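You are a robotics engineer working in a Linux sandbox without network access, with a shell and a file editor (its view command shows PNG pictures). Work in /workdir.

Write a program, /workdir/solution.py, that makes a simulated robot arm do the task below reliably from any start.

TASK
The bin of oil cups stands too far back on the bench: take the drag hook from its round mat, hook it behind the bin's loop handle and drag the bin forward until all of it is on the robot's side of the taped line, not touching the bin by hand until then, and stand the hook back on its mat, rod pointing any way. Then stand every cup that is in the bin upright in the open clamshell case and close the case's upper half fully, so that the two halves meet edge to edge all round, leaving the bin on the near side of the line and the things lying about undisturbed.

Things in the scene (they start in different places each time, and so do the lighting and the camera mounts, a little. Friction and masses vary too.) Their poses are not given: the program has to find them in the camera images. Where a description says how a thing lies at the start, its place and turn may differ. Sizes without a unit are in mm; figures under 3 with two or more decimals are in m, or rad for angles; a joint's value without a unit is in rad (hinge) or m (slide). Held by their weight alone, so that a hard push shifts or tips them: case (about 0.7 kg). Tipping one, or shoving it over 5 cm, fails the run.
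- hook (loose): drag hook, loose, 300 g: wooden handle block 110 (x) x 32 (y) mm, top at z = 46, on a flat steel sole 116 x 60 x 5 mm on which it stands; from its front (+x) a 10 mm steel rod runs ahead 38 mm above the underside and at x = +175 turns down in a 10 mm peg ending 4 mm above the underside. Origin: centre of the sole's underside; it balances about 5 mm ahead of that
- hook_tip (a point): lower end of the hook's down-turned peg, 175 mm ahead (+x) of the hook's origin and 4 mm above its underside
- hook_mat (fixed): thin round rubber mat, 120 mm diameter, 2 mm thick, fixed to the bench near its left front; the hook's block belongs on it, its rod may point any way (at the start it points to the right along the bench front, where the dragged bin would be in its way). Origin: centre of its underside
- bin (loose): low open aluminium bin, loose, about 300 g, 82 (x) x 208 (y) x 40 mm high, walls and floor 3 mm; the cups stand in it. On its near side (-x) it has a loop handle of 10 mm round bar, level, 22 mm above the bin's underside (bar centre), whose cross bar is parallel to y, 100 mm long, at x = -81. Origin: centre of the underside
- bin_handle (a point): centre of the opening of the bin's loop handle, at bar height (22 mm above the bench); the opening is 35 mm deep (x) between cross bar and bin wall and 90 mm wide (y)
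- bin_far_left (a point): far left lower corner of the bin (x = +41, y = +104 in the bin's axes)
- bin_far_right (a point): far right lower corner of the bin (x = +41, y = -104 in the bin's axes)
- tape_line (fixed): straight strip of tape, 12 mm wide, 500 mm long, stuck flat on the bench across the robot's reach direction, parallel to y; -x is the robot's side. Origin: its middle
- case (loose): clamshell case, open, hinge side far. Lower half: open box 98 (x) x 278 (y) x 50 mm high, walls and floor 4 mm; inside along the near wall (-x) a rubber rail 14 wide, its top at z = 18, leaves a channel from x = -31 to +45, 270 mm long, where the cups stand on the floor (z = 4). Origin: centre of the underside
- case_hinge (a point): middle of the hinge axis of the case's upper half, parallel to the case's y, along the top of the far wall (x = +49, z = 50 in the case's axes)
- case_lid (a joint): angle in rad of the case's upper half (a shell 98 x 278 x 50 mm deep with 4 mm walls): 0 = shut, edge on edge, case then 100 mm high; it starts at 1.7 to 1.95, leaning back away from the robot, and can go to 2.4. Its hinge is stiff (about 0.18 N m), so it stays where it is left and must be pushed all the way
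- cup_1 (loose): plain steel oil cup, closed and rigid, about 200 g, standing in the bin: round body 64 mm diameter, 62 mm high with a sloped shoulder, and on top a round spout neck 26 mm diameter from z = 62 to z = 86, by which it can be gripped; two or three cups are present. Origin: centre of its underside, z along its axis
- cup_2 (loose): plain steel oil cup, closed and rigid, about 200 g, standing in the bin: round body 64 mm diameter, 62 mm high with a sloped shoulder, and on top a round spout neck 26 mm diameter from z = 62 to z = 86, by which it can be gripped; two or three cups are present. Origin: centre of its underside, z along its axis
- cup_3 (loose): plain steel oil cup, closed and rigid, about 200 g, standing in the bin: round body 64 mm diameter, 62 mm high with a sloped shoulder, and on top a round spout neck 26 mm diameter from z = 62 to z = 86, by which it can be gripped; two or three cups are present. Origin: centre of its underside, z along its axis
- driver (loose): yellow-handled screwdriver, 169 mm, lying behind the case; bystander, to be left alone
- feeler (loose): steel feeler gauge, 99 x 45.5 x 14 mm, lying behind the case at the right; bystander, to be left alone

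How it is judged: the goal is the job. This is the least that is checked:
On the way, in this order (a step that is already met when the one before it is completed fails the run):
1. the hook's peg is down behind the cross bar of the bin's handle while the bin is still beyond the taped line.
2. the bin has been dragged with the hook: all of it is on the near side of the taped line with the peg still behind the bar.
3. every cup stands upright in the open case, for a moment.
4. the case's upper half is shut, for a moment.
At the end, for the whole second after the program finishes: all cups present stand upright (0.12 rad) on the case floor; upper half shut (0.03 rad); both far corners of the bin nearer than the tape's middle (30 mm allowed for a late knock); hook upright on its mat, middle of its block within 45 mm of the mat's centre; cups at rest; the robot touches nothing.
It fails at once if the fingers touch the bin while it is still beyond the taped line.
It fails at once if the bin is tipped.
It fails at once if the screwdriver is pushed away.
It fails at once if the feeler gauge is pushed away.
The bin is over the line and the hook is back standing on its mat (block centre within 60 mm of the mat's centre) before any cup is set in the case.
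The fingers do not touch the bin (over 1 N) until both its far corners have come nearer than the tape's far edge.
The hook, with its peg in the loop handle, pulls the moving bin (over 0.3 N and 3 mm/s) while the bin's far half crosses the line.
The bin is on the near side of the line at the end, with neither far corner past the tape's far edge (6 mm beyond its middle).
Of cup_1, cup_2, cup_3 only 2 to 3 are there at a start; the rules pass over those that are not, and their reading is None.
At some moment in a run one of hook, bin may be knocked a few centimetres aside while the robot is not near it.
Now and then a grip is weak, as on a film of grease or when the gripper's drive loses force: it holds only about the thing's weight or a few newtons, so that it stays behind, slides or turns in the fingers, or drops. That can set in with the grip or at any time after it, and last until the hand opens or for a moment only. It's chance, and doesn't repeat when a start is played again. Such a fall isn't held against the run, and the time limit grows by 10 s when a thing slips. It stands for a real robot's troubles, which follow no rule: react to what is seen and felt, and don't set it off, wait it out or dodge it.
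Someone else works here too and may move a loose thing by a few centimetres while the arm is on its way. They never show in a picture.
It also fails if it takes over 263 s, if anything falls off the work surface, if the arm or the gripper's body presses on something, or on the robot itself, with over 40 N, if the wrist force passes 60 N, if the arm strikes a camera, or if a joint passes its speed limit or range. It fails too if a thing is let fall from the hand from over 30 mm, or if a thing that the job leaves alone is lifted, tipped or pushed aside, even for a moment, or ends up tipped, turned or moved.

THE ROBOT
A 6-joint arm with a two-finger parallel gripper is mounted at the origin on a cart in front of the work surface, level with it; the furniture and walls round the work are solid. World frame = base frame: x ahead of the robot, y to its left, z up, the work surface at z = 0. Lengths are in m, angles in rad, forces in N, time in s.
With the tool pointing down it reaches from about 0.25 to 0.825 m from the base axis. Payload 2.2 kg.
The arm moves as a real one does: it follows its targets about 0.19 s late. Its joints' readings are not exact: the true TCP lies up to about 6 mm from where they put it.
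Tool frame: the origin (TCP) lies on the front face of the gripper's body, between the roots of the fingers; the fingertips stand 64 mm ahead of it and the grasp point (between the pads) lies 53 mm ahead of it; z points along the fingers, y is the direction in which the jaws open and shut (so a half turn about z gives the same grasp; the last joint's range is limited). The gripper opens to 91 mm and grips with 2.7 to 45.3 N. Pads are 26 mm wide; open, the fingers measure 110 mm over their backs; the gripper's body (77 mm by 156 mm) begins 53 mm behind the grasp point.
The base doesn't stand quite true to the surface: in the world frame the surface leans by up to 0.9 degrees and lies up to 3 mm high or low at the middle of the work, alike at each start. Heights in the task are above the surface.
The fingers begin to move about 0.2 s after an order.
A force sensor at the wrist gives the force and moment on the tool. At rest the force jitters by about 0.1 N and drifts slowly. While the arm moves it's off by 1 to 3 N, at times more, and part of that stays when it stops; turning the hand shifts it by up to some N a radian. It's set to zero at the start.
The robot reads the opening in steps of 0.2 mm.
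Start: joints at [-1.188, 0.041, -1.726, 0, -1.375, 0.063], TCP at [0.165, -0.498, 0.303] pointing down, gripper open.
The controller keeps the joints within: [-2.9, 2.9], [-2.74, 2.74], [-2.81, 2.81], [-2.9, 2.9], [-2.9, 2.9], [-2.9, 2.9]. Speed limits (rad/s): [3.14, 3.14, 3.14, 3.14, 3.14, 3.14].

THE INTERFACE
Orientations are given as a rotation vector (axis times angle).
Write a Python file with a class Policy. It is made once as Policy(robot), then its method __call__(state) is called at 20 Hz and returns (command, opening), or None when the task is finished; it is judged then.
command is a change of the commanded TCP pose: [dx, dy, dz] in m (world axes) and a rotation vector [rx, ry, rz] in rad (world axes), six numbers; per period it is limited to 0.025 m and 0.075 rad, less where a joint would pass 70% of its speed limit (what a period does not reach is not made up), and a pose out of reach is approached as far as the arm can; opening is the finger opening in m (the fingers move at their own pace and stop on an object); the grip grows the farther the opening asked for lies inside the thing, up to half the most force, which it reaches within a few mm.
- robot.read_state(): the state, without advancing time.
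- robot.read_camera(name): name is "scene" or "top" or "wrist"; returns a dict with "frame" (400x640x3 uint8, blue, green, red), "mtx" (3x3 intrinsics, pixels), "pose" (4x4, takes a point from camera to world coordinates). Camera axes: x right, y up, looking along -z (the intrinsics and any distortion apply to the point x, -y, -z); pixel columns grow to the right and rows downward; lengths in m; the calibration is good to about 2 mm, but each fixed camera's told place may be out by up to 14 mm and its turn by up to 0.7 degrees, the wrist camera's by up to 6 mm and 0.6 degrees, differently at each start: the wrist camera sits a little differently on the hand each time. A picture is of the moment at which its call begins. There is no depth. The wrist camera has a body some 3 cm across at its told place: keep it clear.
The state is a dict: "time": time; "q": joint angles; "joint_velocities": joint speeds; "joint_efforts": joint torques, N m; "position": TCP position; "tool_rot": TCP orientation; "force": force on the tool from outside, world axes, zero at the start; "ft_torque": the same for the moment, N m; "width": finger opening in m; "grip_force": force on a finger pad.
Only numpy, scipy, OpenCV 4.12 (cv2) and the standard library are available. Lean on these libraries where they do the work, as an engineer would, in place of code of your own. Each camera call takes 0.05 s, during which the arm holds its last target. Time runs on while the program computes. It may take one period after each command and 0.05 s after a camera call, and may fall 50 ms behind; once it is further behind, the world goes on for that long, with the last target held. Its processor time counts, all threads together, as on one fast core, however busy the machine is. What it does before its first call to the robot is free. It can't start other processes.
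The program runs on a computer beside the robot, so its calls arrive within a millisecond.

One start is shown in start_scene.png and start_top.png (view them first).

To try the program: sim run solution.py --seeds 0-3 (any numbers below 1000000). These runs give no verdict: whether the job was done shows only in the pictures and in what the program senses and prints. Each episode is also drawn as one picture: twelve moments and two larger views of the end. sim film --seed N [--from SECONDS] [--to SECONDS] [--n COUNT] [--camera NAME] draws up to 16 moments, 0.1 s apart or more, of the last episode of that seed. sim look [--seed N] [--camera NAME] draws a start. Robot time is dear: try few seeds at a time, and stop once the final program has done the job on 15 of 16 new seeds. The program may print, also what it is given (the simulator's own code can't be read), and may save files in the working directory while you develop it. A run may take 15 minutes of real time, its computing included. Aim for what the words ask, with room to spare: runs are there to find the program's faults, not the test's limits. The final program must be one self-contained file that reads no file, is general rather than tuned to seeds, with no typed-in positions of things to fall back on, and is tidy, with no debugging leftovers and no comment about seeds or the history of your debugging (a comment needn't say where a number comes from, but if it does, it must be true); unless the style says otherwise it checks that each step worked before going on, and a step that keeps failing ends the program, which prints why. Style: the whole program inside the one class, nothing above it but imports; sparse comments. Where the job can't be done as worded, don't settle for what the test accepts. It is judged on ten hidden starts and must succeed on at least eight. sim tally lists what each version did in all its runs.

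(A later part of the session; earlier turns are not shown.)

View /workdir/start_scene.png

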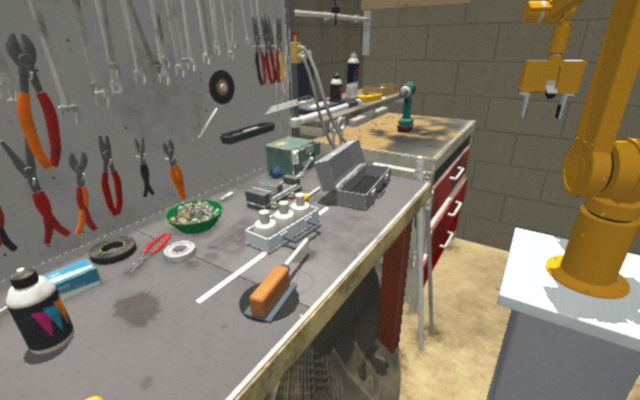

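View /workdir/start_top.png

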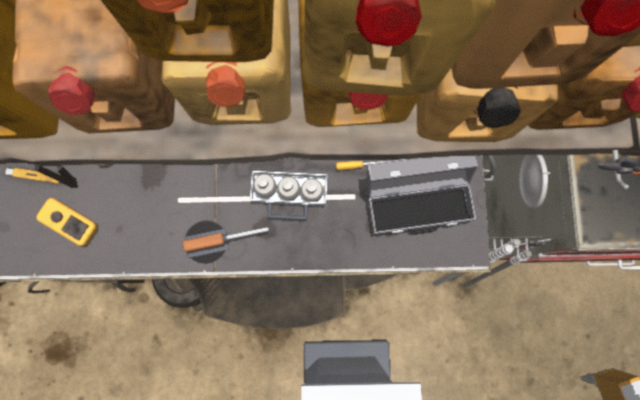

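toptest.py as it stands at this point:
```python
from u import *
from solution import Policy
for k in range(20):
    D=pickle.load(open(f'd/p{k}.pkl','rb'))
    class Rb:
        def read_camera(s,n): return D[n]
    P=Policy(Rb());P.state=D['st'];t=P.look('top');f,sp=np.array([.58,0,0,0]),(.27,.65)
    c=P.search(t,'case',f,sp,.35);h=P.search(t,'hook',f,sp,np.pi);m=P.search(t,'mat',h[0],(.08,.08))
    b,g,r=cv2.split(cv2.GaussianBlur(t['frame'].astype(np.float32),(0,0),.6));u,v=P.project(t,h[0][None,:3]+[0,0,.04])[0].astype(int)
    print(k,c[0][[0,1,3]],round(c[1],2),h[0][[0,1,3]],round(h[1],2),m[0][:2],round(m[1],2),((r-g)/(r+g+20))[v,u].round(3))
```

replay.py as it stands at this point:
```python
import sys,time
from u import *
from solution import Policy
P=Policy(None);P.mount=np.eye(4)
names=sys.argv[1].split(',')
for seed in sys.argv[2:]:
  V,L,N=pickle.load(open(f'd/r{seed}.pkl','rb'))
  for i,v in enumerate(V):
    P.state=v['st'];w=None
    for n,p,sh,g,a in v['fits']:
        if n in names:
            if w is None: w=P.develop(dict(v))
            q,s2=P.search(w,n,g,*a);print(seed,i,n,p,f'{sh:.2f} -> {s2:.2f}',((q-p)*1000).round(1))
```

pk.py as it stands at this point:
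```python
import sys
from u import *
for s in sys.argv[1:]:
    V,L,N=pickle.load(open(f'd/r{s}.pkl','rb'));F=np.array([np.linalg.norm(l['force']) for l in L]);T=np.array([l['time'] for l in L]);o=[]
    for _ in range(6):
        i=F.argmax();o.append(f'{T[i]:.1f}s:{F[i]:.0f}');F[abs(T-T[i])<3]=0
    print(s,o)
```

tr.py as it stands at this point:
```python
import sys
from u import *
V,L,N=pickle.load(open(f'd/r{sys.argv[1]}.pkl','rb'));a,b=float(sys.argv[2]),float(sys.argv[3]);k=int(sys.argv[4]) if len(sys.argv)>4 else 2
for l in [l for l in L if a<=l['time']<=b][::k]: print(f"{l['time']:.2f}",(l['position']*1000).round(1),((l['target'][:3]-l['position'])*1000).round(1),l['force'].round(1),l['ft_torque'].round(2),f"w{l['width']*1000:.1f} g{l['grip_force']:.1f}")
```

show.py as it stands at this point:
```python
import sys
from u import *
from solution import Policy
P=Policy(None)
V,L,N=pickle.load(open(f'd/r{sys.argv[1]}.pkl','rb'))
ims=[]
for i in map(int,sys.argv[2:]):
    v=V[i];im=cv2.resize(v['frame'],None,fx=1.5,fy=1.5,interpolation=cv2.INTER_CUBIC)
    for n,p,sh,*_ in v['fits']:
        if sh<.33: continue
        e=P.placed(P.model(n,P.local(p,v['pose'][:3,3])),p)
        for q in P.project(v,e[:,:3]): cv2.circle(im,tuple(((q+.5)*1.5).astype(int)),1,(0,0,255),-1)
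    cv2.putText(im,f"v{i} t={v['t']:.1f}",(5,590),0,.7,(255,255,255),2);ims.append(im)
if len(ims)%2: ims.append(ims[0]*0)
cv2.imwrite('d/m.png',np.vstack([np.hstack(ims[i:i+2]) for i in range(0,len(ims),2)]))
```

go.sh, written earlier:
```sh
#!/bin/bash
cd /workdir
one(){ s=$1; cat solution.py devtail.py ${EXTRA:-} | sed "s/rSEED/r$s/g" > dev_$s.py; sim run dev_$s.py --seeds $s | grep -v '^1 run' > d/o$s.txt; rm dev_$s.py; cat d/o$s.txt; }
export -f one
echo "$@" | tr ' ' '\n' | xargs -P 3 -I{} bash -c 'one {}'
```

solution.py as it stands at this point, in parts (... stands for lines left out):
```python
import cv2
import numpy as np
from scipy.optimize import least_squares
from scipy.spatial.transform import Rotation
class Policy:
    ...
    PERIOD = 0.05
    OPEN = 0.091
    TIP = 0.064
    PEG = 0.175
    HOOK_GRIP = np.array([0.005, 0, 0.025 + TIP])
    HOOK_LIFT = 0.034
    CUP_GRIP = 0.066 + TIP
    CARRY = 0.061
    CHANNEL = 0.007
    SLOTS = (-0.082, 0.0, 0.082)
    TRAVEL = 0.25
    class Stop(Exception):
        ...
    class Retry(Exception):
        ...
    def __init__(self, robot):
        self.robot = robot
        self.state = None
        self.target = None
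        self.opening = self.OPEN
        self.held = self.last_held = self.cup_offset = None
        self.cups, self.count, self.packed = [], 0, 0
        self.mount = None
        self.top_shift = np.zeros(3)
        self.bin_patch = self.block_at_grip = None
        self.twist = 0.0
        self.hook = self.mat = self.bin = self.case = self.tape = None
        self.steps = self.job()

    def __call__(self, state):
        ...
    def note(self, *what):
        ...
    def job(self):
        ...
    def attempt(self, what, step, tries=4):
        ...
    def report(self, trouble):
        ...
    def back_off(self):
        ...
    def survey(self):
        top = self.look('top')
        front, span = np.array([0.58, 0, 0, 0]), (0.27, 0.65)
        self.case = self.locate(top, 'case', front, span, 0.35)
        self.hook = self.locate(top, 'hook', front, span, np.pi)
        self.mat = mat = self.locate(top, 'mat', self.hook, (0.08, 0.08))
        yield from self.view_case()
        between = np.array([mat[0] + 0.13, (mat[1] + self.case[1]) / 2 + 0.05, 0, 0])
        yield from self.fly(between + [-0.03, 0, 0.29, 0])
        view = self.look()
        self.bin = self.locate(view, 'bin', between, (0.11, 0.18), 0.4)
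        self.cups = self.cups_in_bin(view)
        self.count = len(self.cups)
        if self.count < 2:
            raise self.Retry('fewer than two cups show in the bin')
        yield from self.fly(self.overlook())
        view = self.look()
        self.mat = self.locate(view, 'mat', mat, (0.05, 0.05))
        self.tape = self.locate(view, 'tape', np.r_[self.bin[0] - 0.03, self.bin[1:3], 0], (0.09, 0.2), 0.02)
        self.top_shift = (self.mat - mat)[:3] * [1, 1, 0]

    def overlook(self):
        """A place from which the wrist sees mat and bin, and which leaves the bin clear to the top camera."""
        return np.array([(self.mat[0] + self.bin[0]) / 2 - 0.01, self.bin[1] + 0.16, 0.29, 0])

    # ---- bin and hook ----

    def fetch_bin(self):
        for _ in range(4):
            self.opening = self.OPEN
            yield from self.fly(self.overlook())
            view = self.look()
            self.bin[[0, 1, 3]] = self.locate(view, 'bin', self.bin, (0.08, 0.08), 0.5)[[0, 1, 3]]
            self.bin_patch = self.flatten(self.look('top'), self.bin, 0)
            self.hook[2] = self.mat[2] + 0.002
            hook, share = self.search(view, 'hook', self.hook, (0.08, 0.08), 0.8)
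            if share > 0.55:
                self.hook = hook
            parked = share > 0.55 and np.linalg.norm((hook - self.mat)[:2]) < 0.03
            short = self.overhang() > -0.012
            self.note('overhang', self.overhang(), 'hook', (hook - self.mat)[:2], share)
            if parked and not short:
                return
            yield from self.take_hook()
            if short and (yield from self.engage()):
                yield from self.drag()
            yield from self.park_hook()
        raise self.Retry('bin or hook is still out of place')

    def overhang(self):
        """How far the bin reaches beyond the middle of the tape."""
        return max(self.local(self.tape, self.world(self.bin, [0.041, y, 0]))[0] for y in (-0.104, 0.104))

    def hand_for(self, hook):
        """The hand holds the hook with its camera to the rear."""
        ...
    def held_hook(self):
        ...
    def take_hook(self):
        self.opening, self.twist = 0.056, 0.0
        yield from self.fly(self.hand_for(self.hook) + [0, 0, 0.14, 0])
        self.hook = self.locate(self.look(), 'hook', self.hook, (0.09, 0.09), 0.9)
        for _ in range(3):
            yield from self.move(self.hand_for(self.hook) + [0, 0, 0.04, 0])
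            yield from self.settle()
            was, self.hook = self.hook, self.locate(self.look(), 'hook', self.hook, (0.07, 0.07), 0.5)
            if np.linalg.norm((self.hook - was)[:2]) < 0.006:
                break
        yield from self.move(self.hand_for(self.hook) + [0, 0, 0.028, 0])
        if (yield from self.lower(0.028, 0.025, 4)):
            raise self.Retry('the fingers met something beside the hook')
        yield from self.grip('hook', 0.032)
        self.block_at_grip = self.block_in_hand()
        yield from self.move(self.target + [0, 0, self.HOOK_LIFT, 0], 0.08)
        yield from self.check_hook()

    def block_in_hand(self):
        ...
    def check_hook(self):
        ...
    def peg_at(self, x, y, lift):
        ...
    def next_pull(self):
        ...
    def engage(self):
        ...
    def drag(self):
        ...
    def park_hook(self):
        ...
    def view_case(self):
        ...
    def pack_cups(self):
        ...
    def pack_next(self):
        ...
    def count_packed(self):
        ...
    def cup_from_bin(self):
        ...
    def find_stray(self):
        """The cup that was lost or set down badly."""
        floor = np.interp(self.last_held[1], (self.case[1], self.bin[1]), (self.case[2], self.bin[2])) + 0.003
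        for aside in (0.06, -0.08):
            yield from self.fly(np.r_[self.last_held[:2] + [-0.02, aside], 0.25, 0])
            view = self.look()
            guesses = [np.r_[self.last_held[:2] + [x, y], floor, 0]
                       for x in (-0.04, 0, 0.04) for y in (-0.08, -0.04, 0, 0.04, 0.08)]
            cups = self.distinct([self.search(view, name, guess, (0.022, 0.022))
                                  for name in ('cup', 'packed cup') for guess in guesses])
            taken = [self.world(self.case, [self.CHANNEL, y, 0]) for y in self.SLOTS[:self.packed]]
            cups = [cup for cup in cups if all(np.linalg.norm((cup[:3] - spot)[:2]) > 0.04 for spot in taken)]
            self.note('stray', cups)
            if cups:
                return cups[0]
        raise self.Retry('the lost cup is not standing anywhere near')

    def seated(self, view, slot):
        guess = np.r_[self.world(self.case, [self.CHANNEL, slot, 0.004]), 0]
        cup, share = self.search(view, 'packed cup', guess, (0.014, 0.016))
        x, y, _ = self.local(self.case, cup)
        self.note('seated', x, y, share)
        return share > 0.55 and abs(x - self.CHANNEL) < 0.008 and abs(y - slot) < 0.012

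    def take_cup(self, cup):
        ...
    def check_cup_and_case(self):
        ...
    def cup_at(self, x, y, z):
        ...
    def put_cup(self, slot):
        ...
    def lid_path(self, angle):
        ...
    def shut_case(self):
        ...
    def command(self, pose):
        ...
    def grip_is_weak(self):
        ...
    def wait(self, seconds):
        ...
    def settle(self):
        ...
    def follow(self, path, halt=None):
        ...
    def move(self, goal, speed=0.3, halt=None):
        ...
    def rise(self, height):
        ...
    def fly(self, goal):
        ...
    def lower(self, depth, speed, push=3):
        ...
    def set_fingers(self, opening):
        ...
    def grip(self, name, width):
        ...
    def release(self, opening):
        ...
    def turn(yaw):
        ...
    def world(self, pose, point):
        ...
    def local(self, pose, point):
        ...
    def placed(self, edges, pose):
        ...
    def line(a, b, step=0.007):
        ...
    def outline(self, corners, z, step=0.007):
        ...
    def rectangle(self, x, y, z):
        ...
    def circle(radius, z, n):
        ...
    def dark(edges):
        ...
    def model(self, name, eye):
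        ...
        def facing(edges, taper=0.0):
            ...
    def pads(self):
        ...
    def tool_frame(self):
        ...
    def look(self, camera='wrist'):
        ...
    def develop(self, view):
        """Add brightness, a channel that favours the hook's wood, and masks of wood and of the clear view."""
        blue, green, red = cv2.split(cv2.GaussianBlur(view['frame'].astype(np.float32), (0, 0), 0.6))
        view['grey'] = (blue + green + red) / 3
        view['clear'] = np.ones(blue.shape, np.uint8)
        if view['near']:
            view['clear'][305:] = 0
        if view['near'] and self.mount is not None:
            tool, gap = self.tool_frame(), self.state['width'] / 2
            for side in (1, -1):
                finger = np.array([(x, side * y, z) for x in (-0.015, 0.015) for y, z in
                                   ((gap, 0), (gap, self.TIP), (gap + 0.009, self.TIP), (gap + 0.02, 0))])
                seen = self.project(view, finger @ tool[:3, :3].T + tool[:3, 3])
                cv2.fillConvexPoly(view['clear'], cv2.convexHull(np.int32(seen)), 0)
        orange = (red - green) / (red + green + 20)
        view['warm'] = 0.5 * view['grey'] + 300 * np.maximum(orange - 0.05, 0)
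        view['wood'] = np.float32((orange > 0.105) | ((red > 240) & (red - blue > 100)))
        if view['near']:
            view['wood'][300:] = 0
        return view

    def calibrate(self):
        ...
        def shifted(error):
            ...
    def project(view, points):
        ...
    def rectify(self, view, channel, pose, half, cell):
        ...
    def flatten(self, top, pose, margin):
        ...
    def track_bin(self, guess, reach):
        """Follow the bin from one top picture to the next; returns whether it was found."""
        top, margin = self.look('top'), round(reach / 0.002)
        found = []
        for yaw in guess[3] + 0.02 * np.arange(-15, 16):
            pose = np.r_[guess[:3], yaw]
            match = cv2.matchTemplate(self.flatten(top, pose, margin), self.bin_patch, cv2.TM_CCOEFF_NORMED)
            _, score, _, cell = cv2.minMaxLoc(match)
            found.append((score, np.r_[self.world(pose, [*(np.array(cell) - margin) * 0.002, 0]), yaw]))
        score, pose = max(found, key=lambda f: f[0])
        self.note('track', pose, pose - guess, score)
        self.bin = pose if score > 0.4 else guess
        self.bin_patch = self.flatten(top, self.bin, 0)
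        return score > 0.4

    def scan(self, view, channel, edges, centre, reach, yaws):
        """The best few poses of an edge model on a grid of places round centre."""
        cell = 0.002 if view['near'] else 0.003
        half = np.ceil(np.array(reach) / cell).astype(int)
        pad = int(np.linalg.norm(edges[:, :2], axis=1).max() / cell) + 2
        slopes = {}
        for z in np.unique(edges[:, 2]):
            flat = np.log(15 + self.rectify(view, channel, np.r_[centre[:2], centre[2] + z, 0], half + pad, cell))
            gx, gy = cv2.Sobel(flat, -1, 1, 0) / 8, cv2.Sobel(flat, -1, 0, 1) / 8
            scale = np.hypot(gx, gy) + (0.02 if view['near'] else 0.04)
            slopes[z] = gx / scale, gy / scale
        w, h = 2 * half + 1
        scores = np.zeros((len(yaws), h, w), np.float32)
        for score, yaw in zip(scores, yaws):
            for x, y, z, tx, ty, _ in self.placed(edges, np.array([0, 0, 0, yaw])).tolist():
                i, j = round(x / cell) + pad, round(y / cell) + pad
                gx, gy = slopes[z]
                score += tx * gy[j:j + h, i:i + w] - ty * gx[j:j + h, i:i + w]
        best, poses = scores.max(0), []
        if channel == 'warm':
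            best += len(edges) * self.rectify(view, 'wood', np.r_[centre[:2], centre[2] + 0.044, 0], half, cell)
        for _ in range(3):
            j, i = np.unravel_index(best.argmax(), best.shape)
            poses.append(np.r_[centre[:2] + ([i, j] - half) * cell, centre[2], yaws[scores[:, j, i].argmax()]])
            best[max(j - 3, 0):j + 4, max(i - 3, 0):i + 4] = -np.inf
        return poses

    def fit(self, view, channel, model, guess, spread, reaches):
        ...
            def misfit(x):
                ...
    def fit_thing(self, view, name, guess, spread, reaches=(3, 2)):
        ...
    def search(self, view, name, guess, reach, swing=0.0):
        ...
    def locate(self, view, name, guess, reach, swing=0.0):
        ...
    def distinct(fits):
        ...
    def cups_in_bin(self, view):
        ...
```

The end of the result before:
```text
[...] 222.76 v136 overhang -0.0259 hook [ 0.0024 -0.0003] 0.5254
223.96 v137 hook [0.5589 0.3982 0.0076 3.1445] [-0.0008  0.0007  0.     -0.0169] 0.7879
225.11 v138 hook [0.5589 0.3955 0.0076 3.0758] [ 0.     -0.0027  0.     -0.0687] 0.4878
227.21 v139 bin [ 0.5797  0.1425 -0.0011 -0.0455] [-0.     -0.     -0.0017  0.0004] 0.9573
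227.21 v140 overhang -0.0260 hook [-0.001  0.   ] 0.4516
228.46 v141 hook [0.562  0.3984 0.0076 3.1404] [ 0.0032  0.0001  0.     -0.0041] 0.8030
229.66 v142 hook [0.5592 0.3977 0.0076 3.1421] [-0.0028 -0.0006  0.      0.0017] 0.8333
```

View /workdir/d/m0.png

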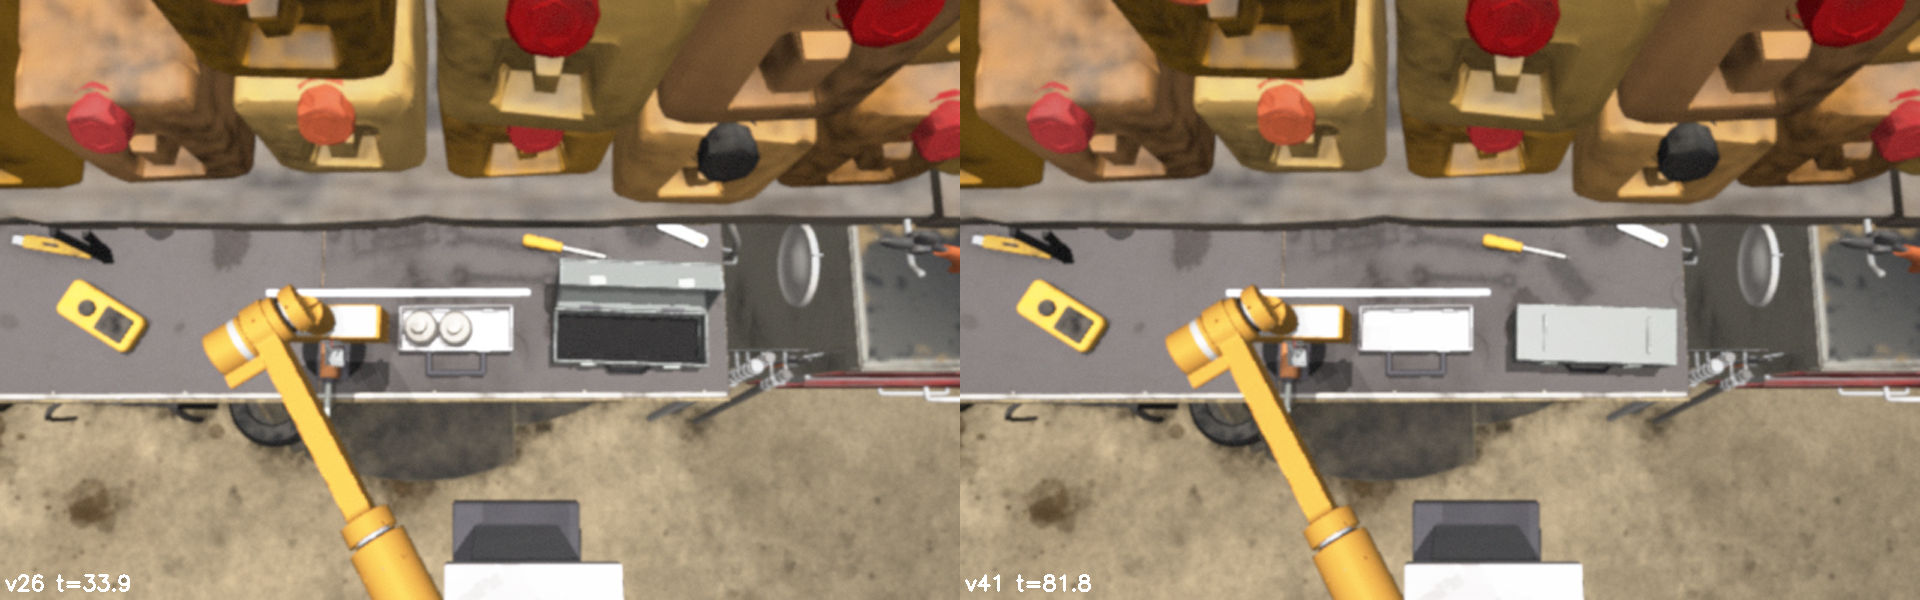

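```bash
cd /workdir; python3 - <<'E'
s=open('solution.py').read()
def rep(a,b):
    global s
    assert s.count(a)==1,a
    s=s.replace(a,b)
def between(a,b,new):
    global s
    i=s.index(a);j=s.index(b);s=s[:i]+new+s[j:]
between("    def fetch_bin(self):","    def overhang(self):",'''    def fetch_bin(self):
        for _ in range(5):
            self.opening = self.OPEN
            yield from self.fly(self.overlook())
            self.bin[[0, 1, 3]] = self.locate(self.look(), 'bin', self.bin, (0.08, 0.08), 0.5)[[0, 1, 3]]
            self.bin_patch = self.flatten(self.look('top'), self.bin, 0)
            short = self.overhang() > -0.012
            self.hook[2], self.twist = self.mat[2] + 0.002, 0.0
            yield from self.fly(self.hand_for(np.r_[self.world(self.hook, [0.025, 0, 0.18]), self.hook[3]]))
            self.hook = self.locate(self.look(), 'hook', self.hook, (0.09, 0.09), 0.9)
            self.note('overhang', self.overhang(), 'hook', (self.hook - self.mat)[:2])
            if not short and np.linalg.norm((self.hook - self.mat)[:2]) < 0.03:
                return
            yield from self.take_hook()
            if short and (yield from self.engage()):
                yield from self.drag()
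            yield from self.park_hook()
        raise self.Stop('the bin or the hook will not stay in place')

''')
rep('''        self.opening, self.twist = 0.056, 0.0
        yield from self.fly(self.hand_for(self.hook) + [0, 0, 0.14, 0])
        self.hook = self.locate(self.look(), 'hook', self.hook, (0.09, 0.09), 0.9)
''','''        self.opening = 0.056
        yield from self.move(self.hand_for(self.hook) + [0, 0, 0.13, 0])
''')
rep("        self.top_shift = (self.mat - mat)[:3] * [1, 1, 0]\n","        self.top_shift = (self.mat - mat)[:3] * [1, 1, 0]\n        self.hook[:3] += self.top_shift\n")
rep("        top = self.look('top')\n        front","        self.top_shift = np.zeros(3)\n        top = self.look('top')\n        front")
rep("0.5 * view['grey'] + 300 * np.maximum(orange - 0.05, 0)","0.3 * view['grey'] + 500 * np.clip(orange - 0.05, 0, 0.09)")
rep('''            flat = np.log(15 + self.rectify(view, channel, np.r_[centre[:2], centre[2] + z, 0], half + pad, cell))
            gx, gy = cv2.Sobel(flat, -1, 1, 0) / 8, cv2.Sobel(flat, -1, 0, 1) / 8
            scale = np.hypot(gx, gy) + (0.02 if view['near'] else 0.04)
            slopes[z] = gx / scale, gy / scale
''','''            level = np.r_[centre[:2], centre[2] + z, 0]
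            flat = np.log(15 + self.rectify(view, channel, level, half + pad, cell))
            gx, gy = cv2.Sobel(flat, -1, 1, 0) / 8, cv2.Sobel(flat, -1, 0, 1) / 8
            weight = self.rectify(view, 'clear', level, half + pad, cell) / (np.hypot(gx, gy) + faint)
            slopes[z] = gx * weight, gy * weight
''')
rep("        cell = 0.002 if view['near'] else 0.003\n","        cell, faint = (0.002, 0.02) if view['near'] else (0.003, 0.04)\n")
rep('''        found = []
        for yaw in guess''','''        cells = np.arange(-margin, margin + 1) / margin
        doubt = np.float32(0.12 * (cells ** 2 + cells[:, None] ** 2))
        found = []
        for yaw in guess''')
rep("cv2.minMaxLoc(match)","cv2.minMaxLoc(match - doubt)")
rep("self.bin = pose if score > 0.4 else guess","self.bin = pose if score > 0.35 else guess");rep("return score > 0.4","return score > 0.35")
rep("return share > 0.55 and abs(x","return share > 0.6 and abs(x")
open('solution.py','w').write(s)
E
python3 toptest.py | awk '{print $1,$(NF-0)}' | wc -l; python3 toptest.py | cut -c1-90 | head -20; python3 replay.py hook,bin,case,cup,'packed cup',mat,tape 4 5 8 13 16 7 12 > d/rep.txt; python3 - <<'E'
import re,collections
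import numpy as np
D=collections.defaultdict(list)
for l in open('/workdir/d/rep.txt'):
    m=re.match(r'(\d+) (\d+) ([a-z ]+) \[.*\] (\S+) -> (\S+) \[(.*)\]',l);a,b=float(m[4]),float(m[5]);d=np.array(m[6].split(),float)
    if a>.55: D[m[3]].append((b,np.abs(d[:2]).max(),l.strip()))
for k,v in D.items(): print(k,len(v),sorted(x[0] for x in v)[:5],max(v,key=lambda x:x[1])[2])
E
cat > inj.py <<'E'

_Dev=Policy
class Policy(_Dev):
    PLAN=PLANHERE
    def __call__(self,st):
        r=super().__call__(st)
        if r is None: return r
        t=st['time']
        if self.PLAN and self.held==self.PLAN[0][0] and t>getattr(self,'until',0)+3:
            kind,ref,val=self.PLAN[0];p=st['position']
            hit={'case':lambda:self.local(self.case,p)[1]<val and p[2]>.17,'bin':lambda:self.local(self.bin,p)[1]<val and p[2]>.17,'over':lambda:self.overhang()<val and abs(st['ft_torque'][2])>.3 and np.abs(st['joint_velocities']).max()>.05,'yaw':lambda:self.target[3]<val}[ref]()
            if hit: self.until=t+.6;self.PLAN=self.PLAN[1:];print(f'{t:.1f} INJECT',kind,ref,val);self.note('INJECT')
        if t<getattr(self,'until',0): return r[0],0.045
        if t<getattr(self,'until',0)+.01: pass
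        return r
E
sed "s/PLANHERE/[('hook','over',0.03),('hook','yaw',0.9),('cup','case',0.23),('cup','case',0.06)]/" inj.py > i1.py; EXTRA=i1.py ./go.sh 18
```

```text
20
0 [ 0.5636 -0.1739 -0.126 ] 0.94 [ 0.5511  0.3831 -1.8225] 0.88 [0.5565 0.3728] 0.8 0.187
1 [ 0.5903 -0.1293  0.1072] 0.73 [ 0.5583  0.4075 -1.6649] 0.89 [0.5517 0.4092] 0.86 0.189
2 [ 0.5513 -0.1264 -0.1013] 0.93 [ 0.5716  0.3863 -1.4926] 0.95 [0.5685 0.3847] 0.73 0.143
3 [ 0.5767 -0.1996  0.0206] 0.9 [ 0.5438  0.3866 -1.7775] 0.9 [0.5409 0.3802] 0.86 0.181
4 [ 0.583  -0.0979 -0.1102] 0.77 [ 0.5473  0.349  -1.7192] 0.91 [0.5387 0.3418] 0.87 0.104
5 [ 0.5657 -0.1481 -0.0598] 0.87 [ 0.5638  0.355  -1.4705] 0.9 [0.556 0.345] 0.9 0.158
6 [ 0.6088 -0.1938 -0.0239] 0.94 [ 0.5492  0.3479 -1.8138] 0.9 [0.539  0.3401] 0.89 0.145
7 [ 0.5889 -0.105  -0.0604] 0.94 [ 0.578   0.3197 -1.5934] 1.0 [0.5794 0.319 ] 0.74 0.193
8 [ 0.5101 -0.1911  0.0613] 0.83 [ 0.5712  0.33   -1.7543] 0.98 [0.5759 0.3198] 0.81 0.117
9 [ 0.5494 -0.1743  0.0615] 0.86 [ 0.5892  0.4098 -1.5652] 0.73 [0.583  0.3977] 0.87 0.162
10 [ 0.5378 -0.2085 -0.09  ] 0.79 [ 0.581   0.3855 -1.9747] 0.9 [0.5738 0.3789] 0.77 0.163
11 [ 0.5542 -0.2043 -0.1114] 0.85 [ 0.5454  0.4172 -1.4238] 0.88 [0.5464 0.4226] 0.84 0.16
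12 [ 0.5347 -0.0315 -0.0853] 0.9 [ 0.5652  0.4562 -1.2606] 0.9 [0.5676 0.4585] 0.8 0.18
13 [ 0.6326 -0.0745 -0.0627] 0.92 [ 0.5587  0.4621 -1.5268] 0.88 [0.5606 0.4541] 0.87 0.18
14 [ 0.5259 -0.0935  0.0946] 0.79 [ 0.5544  0.3489 -2.0398] 0.88 [0.5493 0.3509] 0.8 0.192
15 [ 0.5888 -0.1427 -0.1076] 0.95 [ 0.5449  0.3991 -1.5637] 0.88 [0.5355 0.4028] 0.81 0.13
16 [ 0.5265 -0.1871 -0.0365] 0.95 [ 0.5355  0.3695 -1.4762] 0.85 [0.5304 0.3585] 0.89 0.10
17 [ 0.5957 -0.1192 -0.035 ] 0.77 [ 0.5621  0.4347 -1.9358] 0.91 [0.5494 0.4309] 0.87 0.19
18 [ 0.5598 -0.1488 -0.1022] 0.74 [ 0.5861  0.3796 -1.5567] 0.9 [0.5778 0.3705] 0.86 0.179
19 [ 0.5898 -0.141  -0.1004] 0.87 [ 0.5764  0.432  -1.9646] 0.91 [0.5722 0.4279] 0.84 0.18
case 66 [0.5, 0.76, 0.78, 0.78, 0.81] 12 37 case [ 0.5384 -0.0381 -0.0008 -0.063 ] 0.82 -> 0.50 [32.4 -1.8  1.1 -6.9]
hook 51 [0.55, 0.56, 0.58, 0.63, 0.66] 7 25 hook [0.5389 0.3219 0.005  3.1861] 0.66 -> 0.70 [11.   0.6  0.   5.2]
mat 14 [0.74, 0.77, 0.77, 0.79, 0.8] 12 1 mat [ 0.5675  0.459   0.     -1.2546] 0.79 -> 0.80 [-0.7 -1.9  6.7  0. ]
bin 47 [0.87, 0.87, 0.88, 0.88, 0.89] 12 47 bin [0.5755 0.2721 0.0046 0.0662] 0.80 -> 0.90 [  0.1 -15.1  -5.3   0. ]
cup 73 [0.64, 0.69, 0.75, 0.77, 0.77] 4 3 cup [0.7092 0.1148 0.0041 0.    ] 0.92 -> 0.92 [0. 0. 0. 0.]
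tape 7 [0.62, 0.78, 0.79, 0.85, 0.88] 4 4 tape [0.6501 0.2883 0.0011 0.0121] 0.88 -> 0.88 [0. 0. 0. 0.]
packed cup 56 [0.59, 0.6, 0.6, 0.61, 0.61] 4 28 packed cup [0.5817 0.1054 0.0052 0.    ] 0.70 -> 0.70 [0. 0. 0. 0.]
seed 18: ran (151.51 s, 3.31 s of it while the program computed)
  peaks (forces smoothed over 0.04 s; joint_speed as a share of its limit): {'wrist_N': 37.17, 'joint_speed': 0.41}; upsets: ['case was moved 35 mm at 3.4 s', 'hook knocked at 7.5 s']
  printed:
    21 s: bringing the bin forward: the hook has shifted in the fingers
    43.8 INJECT hook over 0.03
    44 s: bringing the bin forward: the grip has gone weak
    59.2 INJECT hook yaw 0.9
    59 s: bringing the bin forward: the grip has gone weak
    86.8 INJECT cup case 0.23
    88 s: packing a cup: the cup has slipped from the fingers
    100.0 INJECT cup case 0.06
    101 s: packing a cup: the cup has slipped from the fingers
seed 18 drawn, picture: /workdir/pics/film_41_18.png
```

```bash
cd /workdir; python3 pk.py 18; cat d/r18.txt | cut -c1-130 | grep -v 'packed'; python3 tr.py 18 18.5 23 3; python3 show.py 12 37 47;  cp d/m.png d/m0.png
```

View /workdir/d/m0.png

View /workdir/pics/film_41_18.png

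```text
18 ['62.0s:39', '146.1s:14', '132.5s:13', '115.3s:12', '75.5s:10', '141.2s:7']
  0.10 v0 mount [ 0.0027 -0.0002  0.0023 -0.0059] 1.0000
  0.10 v1 case [ 0.5598 -0.1488  0.     -0.102 ] [-0.0202 -0.1488  0.     -0.102 ] 0.7442
  0.10 v1 hook [ 0.5862  0.3796  0.     -1.557 ] [ 0.0062  0.3796  0.     -1.557 ] 0.9024
  0.10 v1 mat [ 0.5778  0.3706  0.     -1.557 ] [-0.0083 -0.009   0.      0.    ] 0.9143
  3.90 v2 case [ 0.5906 -0.1416 -0.0009 -0.0898] [ 0.0308  0.0072 -0.0009  0.0122] 0.9360
  5.75 v3 bin [ 0.7083  0.2185  0.0024 -0.0487] [ 0.0004  0.054   0.0024 -0.0487] 0.7805
  5.75 v3 cup shares [0.3226 0.2742 0.8571 0.3182 0.8438]
  7.42 v4 mat [ 0.5722  0.3677  0.0031 -1.557 ] [-0.0056 -0.0029  0.0031  0.    ] 0.7286
  7.42 v4 tape [0.6541 0.2583 0.0024 0.0115] [-0.0241  0.0398  0.      0.0115] 0.9452
  8.12 v5 bin [ 0.7084  0.2188 -0.0005 -0.0502] [ 0.0002  0.0003 -0.0028 -0.0015] 0.9207
 10.57 v7 hook [ 0.5643  0.3492  0.0051 -1.5894] [-0.0162 -0.0275  0.     -0.0324] 1.0000
 10.57 v7 overhang 0.1012 hook [-0.0079 -0.0185]
 12.22 v8 hook [ 0.5633  0.3501  0.0051 -1.5888] [-0.001   0.0009  0.      0.0006] 0.8943
 14.87 v8 grip 0.0320 22.6526
 15.87 v10 hook in hand 0.0000 0.0000 0.0239 0.0320
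 15.87 v11 track [ 0.7084  0.2188  0.0024 -0.0502] [0. 0. 0. 0.] 0.9213
 17.22 v12 hook in hand 0.0000 0.0010 0.0236 0.0320
 17.22 v13 track [ 0.7084  0.2188  0.0024 -0.0502] [0. 0. 0. 0.] 0.9579
 19.27 v14 hook in hand 0.0000 0.0000 0.0247 0.0320
 19.27 v14 drag [ 0.7084  0.2188  0.0024 -0.0502] 0.1012 [-0.035  -0.0212  0.    ] -0.0088 -0.0600 -0.0088
 21.27 v15 hook in hand 0.0020 0.2002 0.7701 0.0368
 26.42 v16 bin [ 0.7084  0.2189 -0.0004 -0.0502] [-0.      0.0001 -0.0028 -0.    ] 0.9207
 29.27 v18 hook [0.5753 0.3679 0.0051 5.0792] [0.0005 0.0024 0.     0.0167] 0.9390
 29.27 v18 overhang 0.1012 hook [0.0031 0.0003]
 30.92 v19 hook [0.5745 0.3675 0.0051 5.0802] [-0.0009 -0.0004  0.      0.001 ] 0.6707
 33.57 v19 grip 0.0320 22.6435
 34.57 v21 hook in hand 0.0010 -0.0013 0.0210 0.0320
 34.57 v22 track [ 0.7084  0.2189  0.0024 -0.0502] [0. 0. 0. 0.] 0.8825
 35.72 v23 hook in hand 0.0010 -0.0013 0.0290 0.0320
 35.72 v24 track [ 0.7084  0.2189  0.0024 -0.0502] [0. 0. 0. 0.] 0.9582
 37.77 v25 hook in hand 0.0010 -0.0013 0.0195 0.0320
 37.77 v25 drag [ 0.7084  0.2189  0.0024 -0.0502] 0.1012 [-0.035  -0.0212  0.    ] -0.0089 -0.0600 -0.0089
 39.77 v26 hook in hand 0.0010 -0.0023 0.6707 0.0320
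 39.77 v27 track [0.6747 0.2078 0.0024 0.0698] [0.0013 0.0101 0.     0.12  ] 0.8118
 39.77 v27 drag [0.6747 0.2078 0.0024 0.0698] 0.0670 [-0.035  -0.0101  0.    ] -0.0139 -0.0747 -0.0102
 41.87 v28 hook in hand 0.0010 -0.0013 0.6696 0.0320
 41.87 v29 track [0.6395 0.1997 0.0024 0.0898] [-0.0002  0.002   0.      0.02  ] 0.8019
 41.87 v29 drag [0.6395 0.1997 0.0024 0.0898] 0.0337 [-0.035  0.     0.   ] 0.0023 -0.0747 -0.0107
 43.37 v30 hook in hand 0.0010 -0.0013 0.6413 0.0320
 43.37 v31 track [0.6089 0.196  0.0024 0.0898] [ 0.0043 -0.0036  0.      0.    ] 0.5832
 43.37 v31 drag [0.6089 0.196  0.0024 0.0898] 0.0030 [-0.033  0.     0.   ] 0.0023 -0.0787 -0.0067
 43.77 v31 INJECT
 49.72 v32 bin [ 0.5943  0.1945 -0.0004  0.0386] [-0.0146 -0.0015 -0.0027 -0.0512] 0.8780
 52.47 v34 hook [0.4829 0.3516 0.0051 5.0013] [ 0.0009  0.0016  0.     -0.0009] 0.9634
 52.47 v34 overhang -0.0168 hook [-0.0893 -0.0161]
 54.12 v35 hook [0.4814 0.3529 0.0051 5.0031] [-0.0015  0.0014  0.      0.0018] 0.7927
 56.77 v35 grip 0.0320 22.6515
 57.77 v37 hook in hand 0.0000 -0.0026 0.0185 0.0320
 59.22 v37 INJECT
 64.62 v38 bin [0.5946 0.1948 0.     0.0363] [ 0.0003  0.0003 -0.0023 -0.0023] 0.9146
 66.07 v40 hook [0.5308 0.3793 0.0051 3.9983] [-0.0327  0.0024  0.      0.2148] 0.9054
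 66.07 v40 overhang -0.0167 hook [-0.0414  0.0116]
 67.77 v41 hook [0.531  0.3805 0.0051 4.0046] [0.0002 0.0012 0.     0.0063] 0.6911
 70.42 v41 grip 0.0320 22.5755
 71.42 v43 hook in hand 0.0000 0.0022 0.0232 0.0320
 73.17 v44 hook in hand 0.0010 0.0028 0.0136 0.0320
 75.47 v44 parked [ 0.0003 -0.0003 -0.0332  0.0006] 0.0008
 77.97 v45 bin [ 0.5945  0.1947 -0.      0.0362] [-0.     -0.     -0.0024 -0.0001] 0.9024
 78.92 v47 hook [0.5718 0.3754 0.0051 3.1453] [-0.0007  0.0005  0.      0.0031] 0.8049
 78.92 v47 overhang -0.0168 hook [-0.0004  0.0077]
 80.42 v48 bin [0.5946 0.1948 0.0027 0.0384] [0.0001 0.0001 0.0004 0.0022] 0.9512
 80.42 v48 cup shares [0.2222 0.2222 0.9    0.2459 0.7742]
 81.45 v49 cup [0.5908 0.1933 0.0057 0.    ] [-0.0002 -0.      0.      0.    ] 0.8710
 82.40 v50 cup [0.5906 0.1932 0.0057 0.    ] [-0.0002 -0.0002  0.      0.    ] 0.8197
 84.90 v50 grip 0.0240 22.6421
 86.75 v50 INJECT
 87.25 v51 case [ 0.5911 -0.1419 -0.0011 -0.0865] [ 0.0004 -0.0003 -0.0002  0.0033] 0.8721
 87.25 v51 cup in hand [-0.0002  0.     -0.1287] [0.275, 0.21951219512195122, 0.21428571428571427]
 90.70 v52 case [ 0.5902 -0.1416 -0.0018 -0.0872] [-0.0009  0.0003 -0.0009 -0.0007] 0.9535
 90.70 v52 seated 0.0073 -0.0805 0.4154
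 92.30 v53 stray [array([0.6111, 0.0497, 0.0035, 0.    ])]
 93.83 v54 cup [0.6107 0.0496 0.0035 0.    ] [-0.0003 -0.0001  0.      0.    ] 0.7705
 94.72 v55 cup [0.6106 0.0493 0.0035 0.    ] [-0.0001 -0.0003  0.      0.    ] 0.8033
 97.22 v55 grip 0.0240 22.6387
 98.53 v56 case [ 0.591  -0.1419 -0.0012 -0.0868] [ 0.0008 -0.0002  0.0006  0.0004] 0.9593
 98.53 v56 cup in hand [-0.001  -0.0003 -0.134 ] [0.8857142857142857, 0.8857142857142857, 0.6842105263157895]
 99.97 v56 INJECT
103.72 v57 case [ 0.5901 -0.1416 -0.0019 -0.0877] [-0.0009  0.0003 -0.0001 -0.0009] 0.9419
103.72 v57 seated 0.0033 -0.0965 0.3750
104.72 v58 stray [array([ 0.5943, -0.1435,  0.0011,  0.    ])]
106.38 v59 cup [ 0.5939 -0.1433  0.0011  0.    ] [-0.0004  0.0001  0.      0.    ] 0.8413
107.33 v60 cup [ 0.5934 -0.1434  0.0011  0.    ] [-0.0005 -0.0001  0.      0.    ] 0.8197
109.83 v60 grip 0.0244 22.5851
111.73 v61 case [ 0.59   -0.1421 -0.0008 -0.0887] [-0.0001 -0.0005  0.0011 -0.001 ] 0.9034
111.73 v61 cup in hand [-0.0003 -0.0003 -0.1296] [0.7941176470588235, 0.631578947368421, 0.6216216216216216]
115.08 v61 cup down -0.0006
117.68 v62 case [ 0.5901 -0.1416 -0.002  -0.088 ] [ 0.0001  0.0005 -0.0001  0.0008] 0.9535
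117.68 v62 seated 0.0086 -0.0827 0.8125
117.68 v62 seated 0.0066 0.0046 0.4839
119.59 v63 bin [0.5946 0.1948 0.0027 0.0388] [-0.     -0.      0.      0.0004] 0.9878
119.59 v63 cup shares [0.1719 0.1746 0.2459 0.1803 0.8387]
120.83 v64 cup [0.5921 0.2598 0.0057 0.    ] [-0.0001 -0.      0.      0.    ] 0.8871
121.78 v65 cup [0.5916 0.2596 0.0057 0.    ] [-0.0004 -0.0002  0.      0.    ] 0.8033
124.28 v65 grip 0.0240 22.5545
127.08 v66 case [ 0.5911 -0.1418 -0.001  -0.0862] [ 0.0009 -0.0002  0.001   0.0018] 0.9496
127.08 v66 cup in hand [-0.0008 -0.0007 -0.1322] [0.8285714285714286, 0.8235294117647058, 0.5675675675675675]
129.08 v67 case [ 0.5902 -0.1415 -0.0014 -0.0871] [-0.0009  0.0003  0.0006 -0.0009] 0.9167
129.08 v67 cup in hand [-0.0008 -0.0006 -0.1322] [0.8, 0.8, 0.6578947368421053]
132.38 v67 cup down -0.0007
134.78 v68 case [ 0.5901 -0.1416 -0.002  -0.0878] [-0.0001 -0.0001  0.     -0.0006] 0.9419
134.78 v68 seated 0.0086 -0.0827 0.7692
134.78 v68 seated 0.0087 0.0005 0.8667
146.03 v69 gap 0.0015 True
149.08 v70 bin [0.5946 0.1949 0.0002 0.0357] [-0.      0.0001 -0.0025 -0.0031] 0.8720
150.03 v72 hook [0.572  0.3755 0.0051 3.1451] [ 0.0002  0.      0.     -0.0002] 0.8049
150.03 v72 overhang -0.0168 hook [-0.0002  0.0078]
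18.52 [623.1 381.2 110.2] [-0.4 -0.  -7.1] [ 1.  -0.4 -2.7] [0.04 0.01 0.02] w32.0 g22.7
18.67 [622.9 381.  106.2] [-0.2  0.2 -6.9] [ 0.8 -0.5 -2.6] [0.04 0.01 0.03] w32.0 g22.6
18.82 [622.8 381.  102.3] [-0.1  0.2 -4.2] [ 0.5 -0.4 -2.9] [0.04 0.01 0.03] w32.0 g22.6
18.97 [622.6 380.9  99.6] [ 0.   0.3 -1.4] [ 0.6 -0.  -3. ] [0.04 0.01 0.02] w32.0 g22.6
19.12 [622.7 380.9  99.1] [-0.   0.2 -1. ] [ 0.7 -0.3 -2.8] [0.04 0.01 0.02] w32.0 g22.7
19.27 [622.8 381.   99.1] [-0.5  0.2 -1. ] [ 0.5 -0.2 -2.9] [0.03 0.   0.02] w32.0 g22.7
19.47 [622.8 381.   99. ] [-5.1  0.5 -0.9] [ 0.9 -0.2 -2.3] [ 0.05 -0.01  0.02] w32.0 g22.7
19.62 [620.2 379.2  95.2] [-8.   2.5  2.9] [ 0.7 -0.6 -3.6] [ 0.04 -0.    0.03] w32.0 g22.7
19.77 [615.7 378.4  95.5] [-5.2  3.3  2.6] [ 0.8 -0.7 -3.2] [0.03 0.01 0.03] w32.0 g22.6
19.92 [612.  380.   97.5] [-3.7  0.4  0.6] [ 0.6 -0.6 -2.9] [0.05 0.01 0.03] w32.0 g22.6
20.07 [610.3 380.3  98.7] [-6.3 -2.6 -0.6] [ 2.3 -0.1 -2.8] [ 0.11 -0.3   0.29] w32.0 g22.6
20.22 [607.2 379.1  99.6] [-8.9 -4.8 -1.5] [ 3.5  1.  -2.2] [ 0.33 -0.56  0.48] w32.0 g22.7
20.37 [602.2 376.4  99.8] [-10.   -5.8  -1.7] [ 4.4  1.6 -1.9] [ 0.41 -0.7   0.56] w32.6 g22.7
20.52 [596.3 372.7  99.8] [-10.2  -5.9  -1.7] [ 4.8  2.4 -1.1] [ 0.48 -0.81  0.61] w33.4 g22.8
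20.67 [590.1 368.9  99.8] [-9.3 -5.3 -1.7] [ 4.9  2.5 -1.1] [ 0.53 -0.85  0.65] w34.4 g22.9
20.82 [584.4 365.5  99.8] [-7.4 -4.1 -1.7] [ 5.7  2.4 -0.9] [ 0.54 -0.89  0.71] w35.2 g23.1
20.97 [579.9 362.9  99.8] [-4.2 -2.3 -1.7] [ 5.1  2.5 -0.8] [ 0.57 -0.91  0.74] w36.0 g23.2
21.12 [577.3 361.3 100. ] [-1.6 -0.7 -1.9] [ 5.6  2.5 -1. ] [ 0.6  -0.94  0.77] w36.6 g23.3
21.27 [576.5 360.8 100. ] [-0.8 -0.2 -1.9] [ 5.6  2.8 -0.8] [ 0.61 -0.95  0.77] w36.8 g23.4
21.47 [576.4 360.8 100. ] [-0.7 -0.2 -1.9] [ 5.8  2.6 -0.9] [ 0.6  -0.96  0.77] w36.8 g23.4
21.62 [576.4 360.8 100. ] [-0.7 -0.2 -1.9] [ 5.7  2.8 -0.7] [ 0.61 -0.97  0.77] w36.8 g23.4
21.77 [576.4 360.8 100. ] [-0.7 -0.2 -1.9] [ 5.7  2.9 -0.8] [ 0.6  -0.96  0.77] w36.8 g23.4
21.92 [576.4 360.8 100. ] [-0.7 -0.2 -4.8] [ 5.8  2.8 -0.6] [ 0.62 -0.98  0.78] w36.8 g23.4
22.07 [576.5 360.8  99.8] [-0.8 -0.2 -7.6] [4.9 1.8 1.2] [ 0.43 -0.73  0.75] w36.8 g23.2
22.22 [576.6 360.9  99.5] [-0.1 -0.   0.1] [4.6 0.7 2.6] [ 0.24 -0.69  0.74] w36.8 g23.2
22.37 [576.6 360.9  99.4] [-0.1 -0.1  0.2] [4.7 0.8 2.3] [ 0.25 -0.71  0.74] w36.8 g23.2
22.52 [575.  359.8  99.2] [1.5 1.1 0.4] [ 0.9 -0.4  0.2] [ 0.02 -0.01  0.03] w48.8 g0.0
22.67 [574.8 359.7  98.9] [1.8 1.2 0.7] [ 0.8 -0.5 -0.2] [0.03 0.01 0.03] w55.6 g0.0
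22.82 [574.6 359.5  98.3] [1.9 1.3 2.2] [ 0.7 -0.2 -0.1] [ 0.05 -0.    0.03] w56.0 g0.0
22.97 [575.1 359.9  99. ] [ 1.5  0.9 12.6] [ 0.7 -0.3 -0.1] [0.04 0.   0.03] w56.0 g0.0
```

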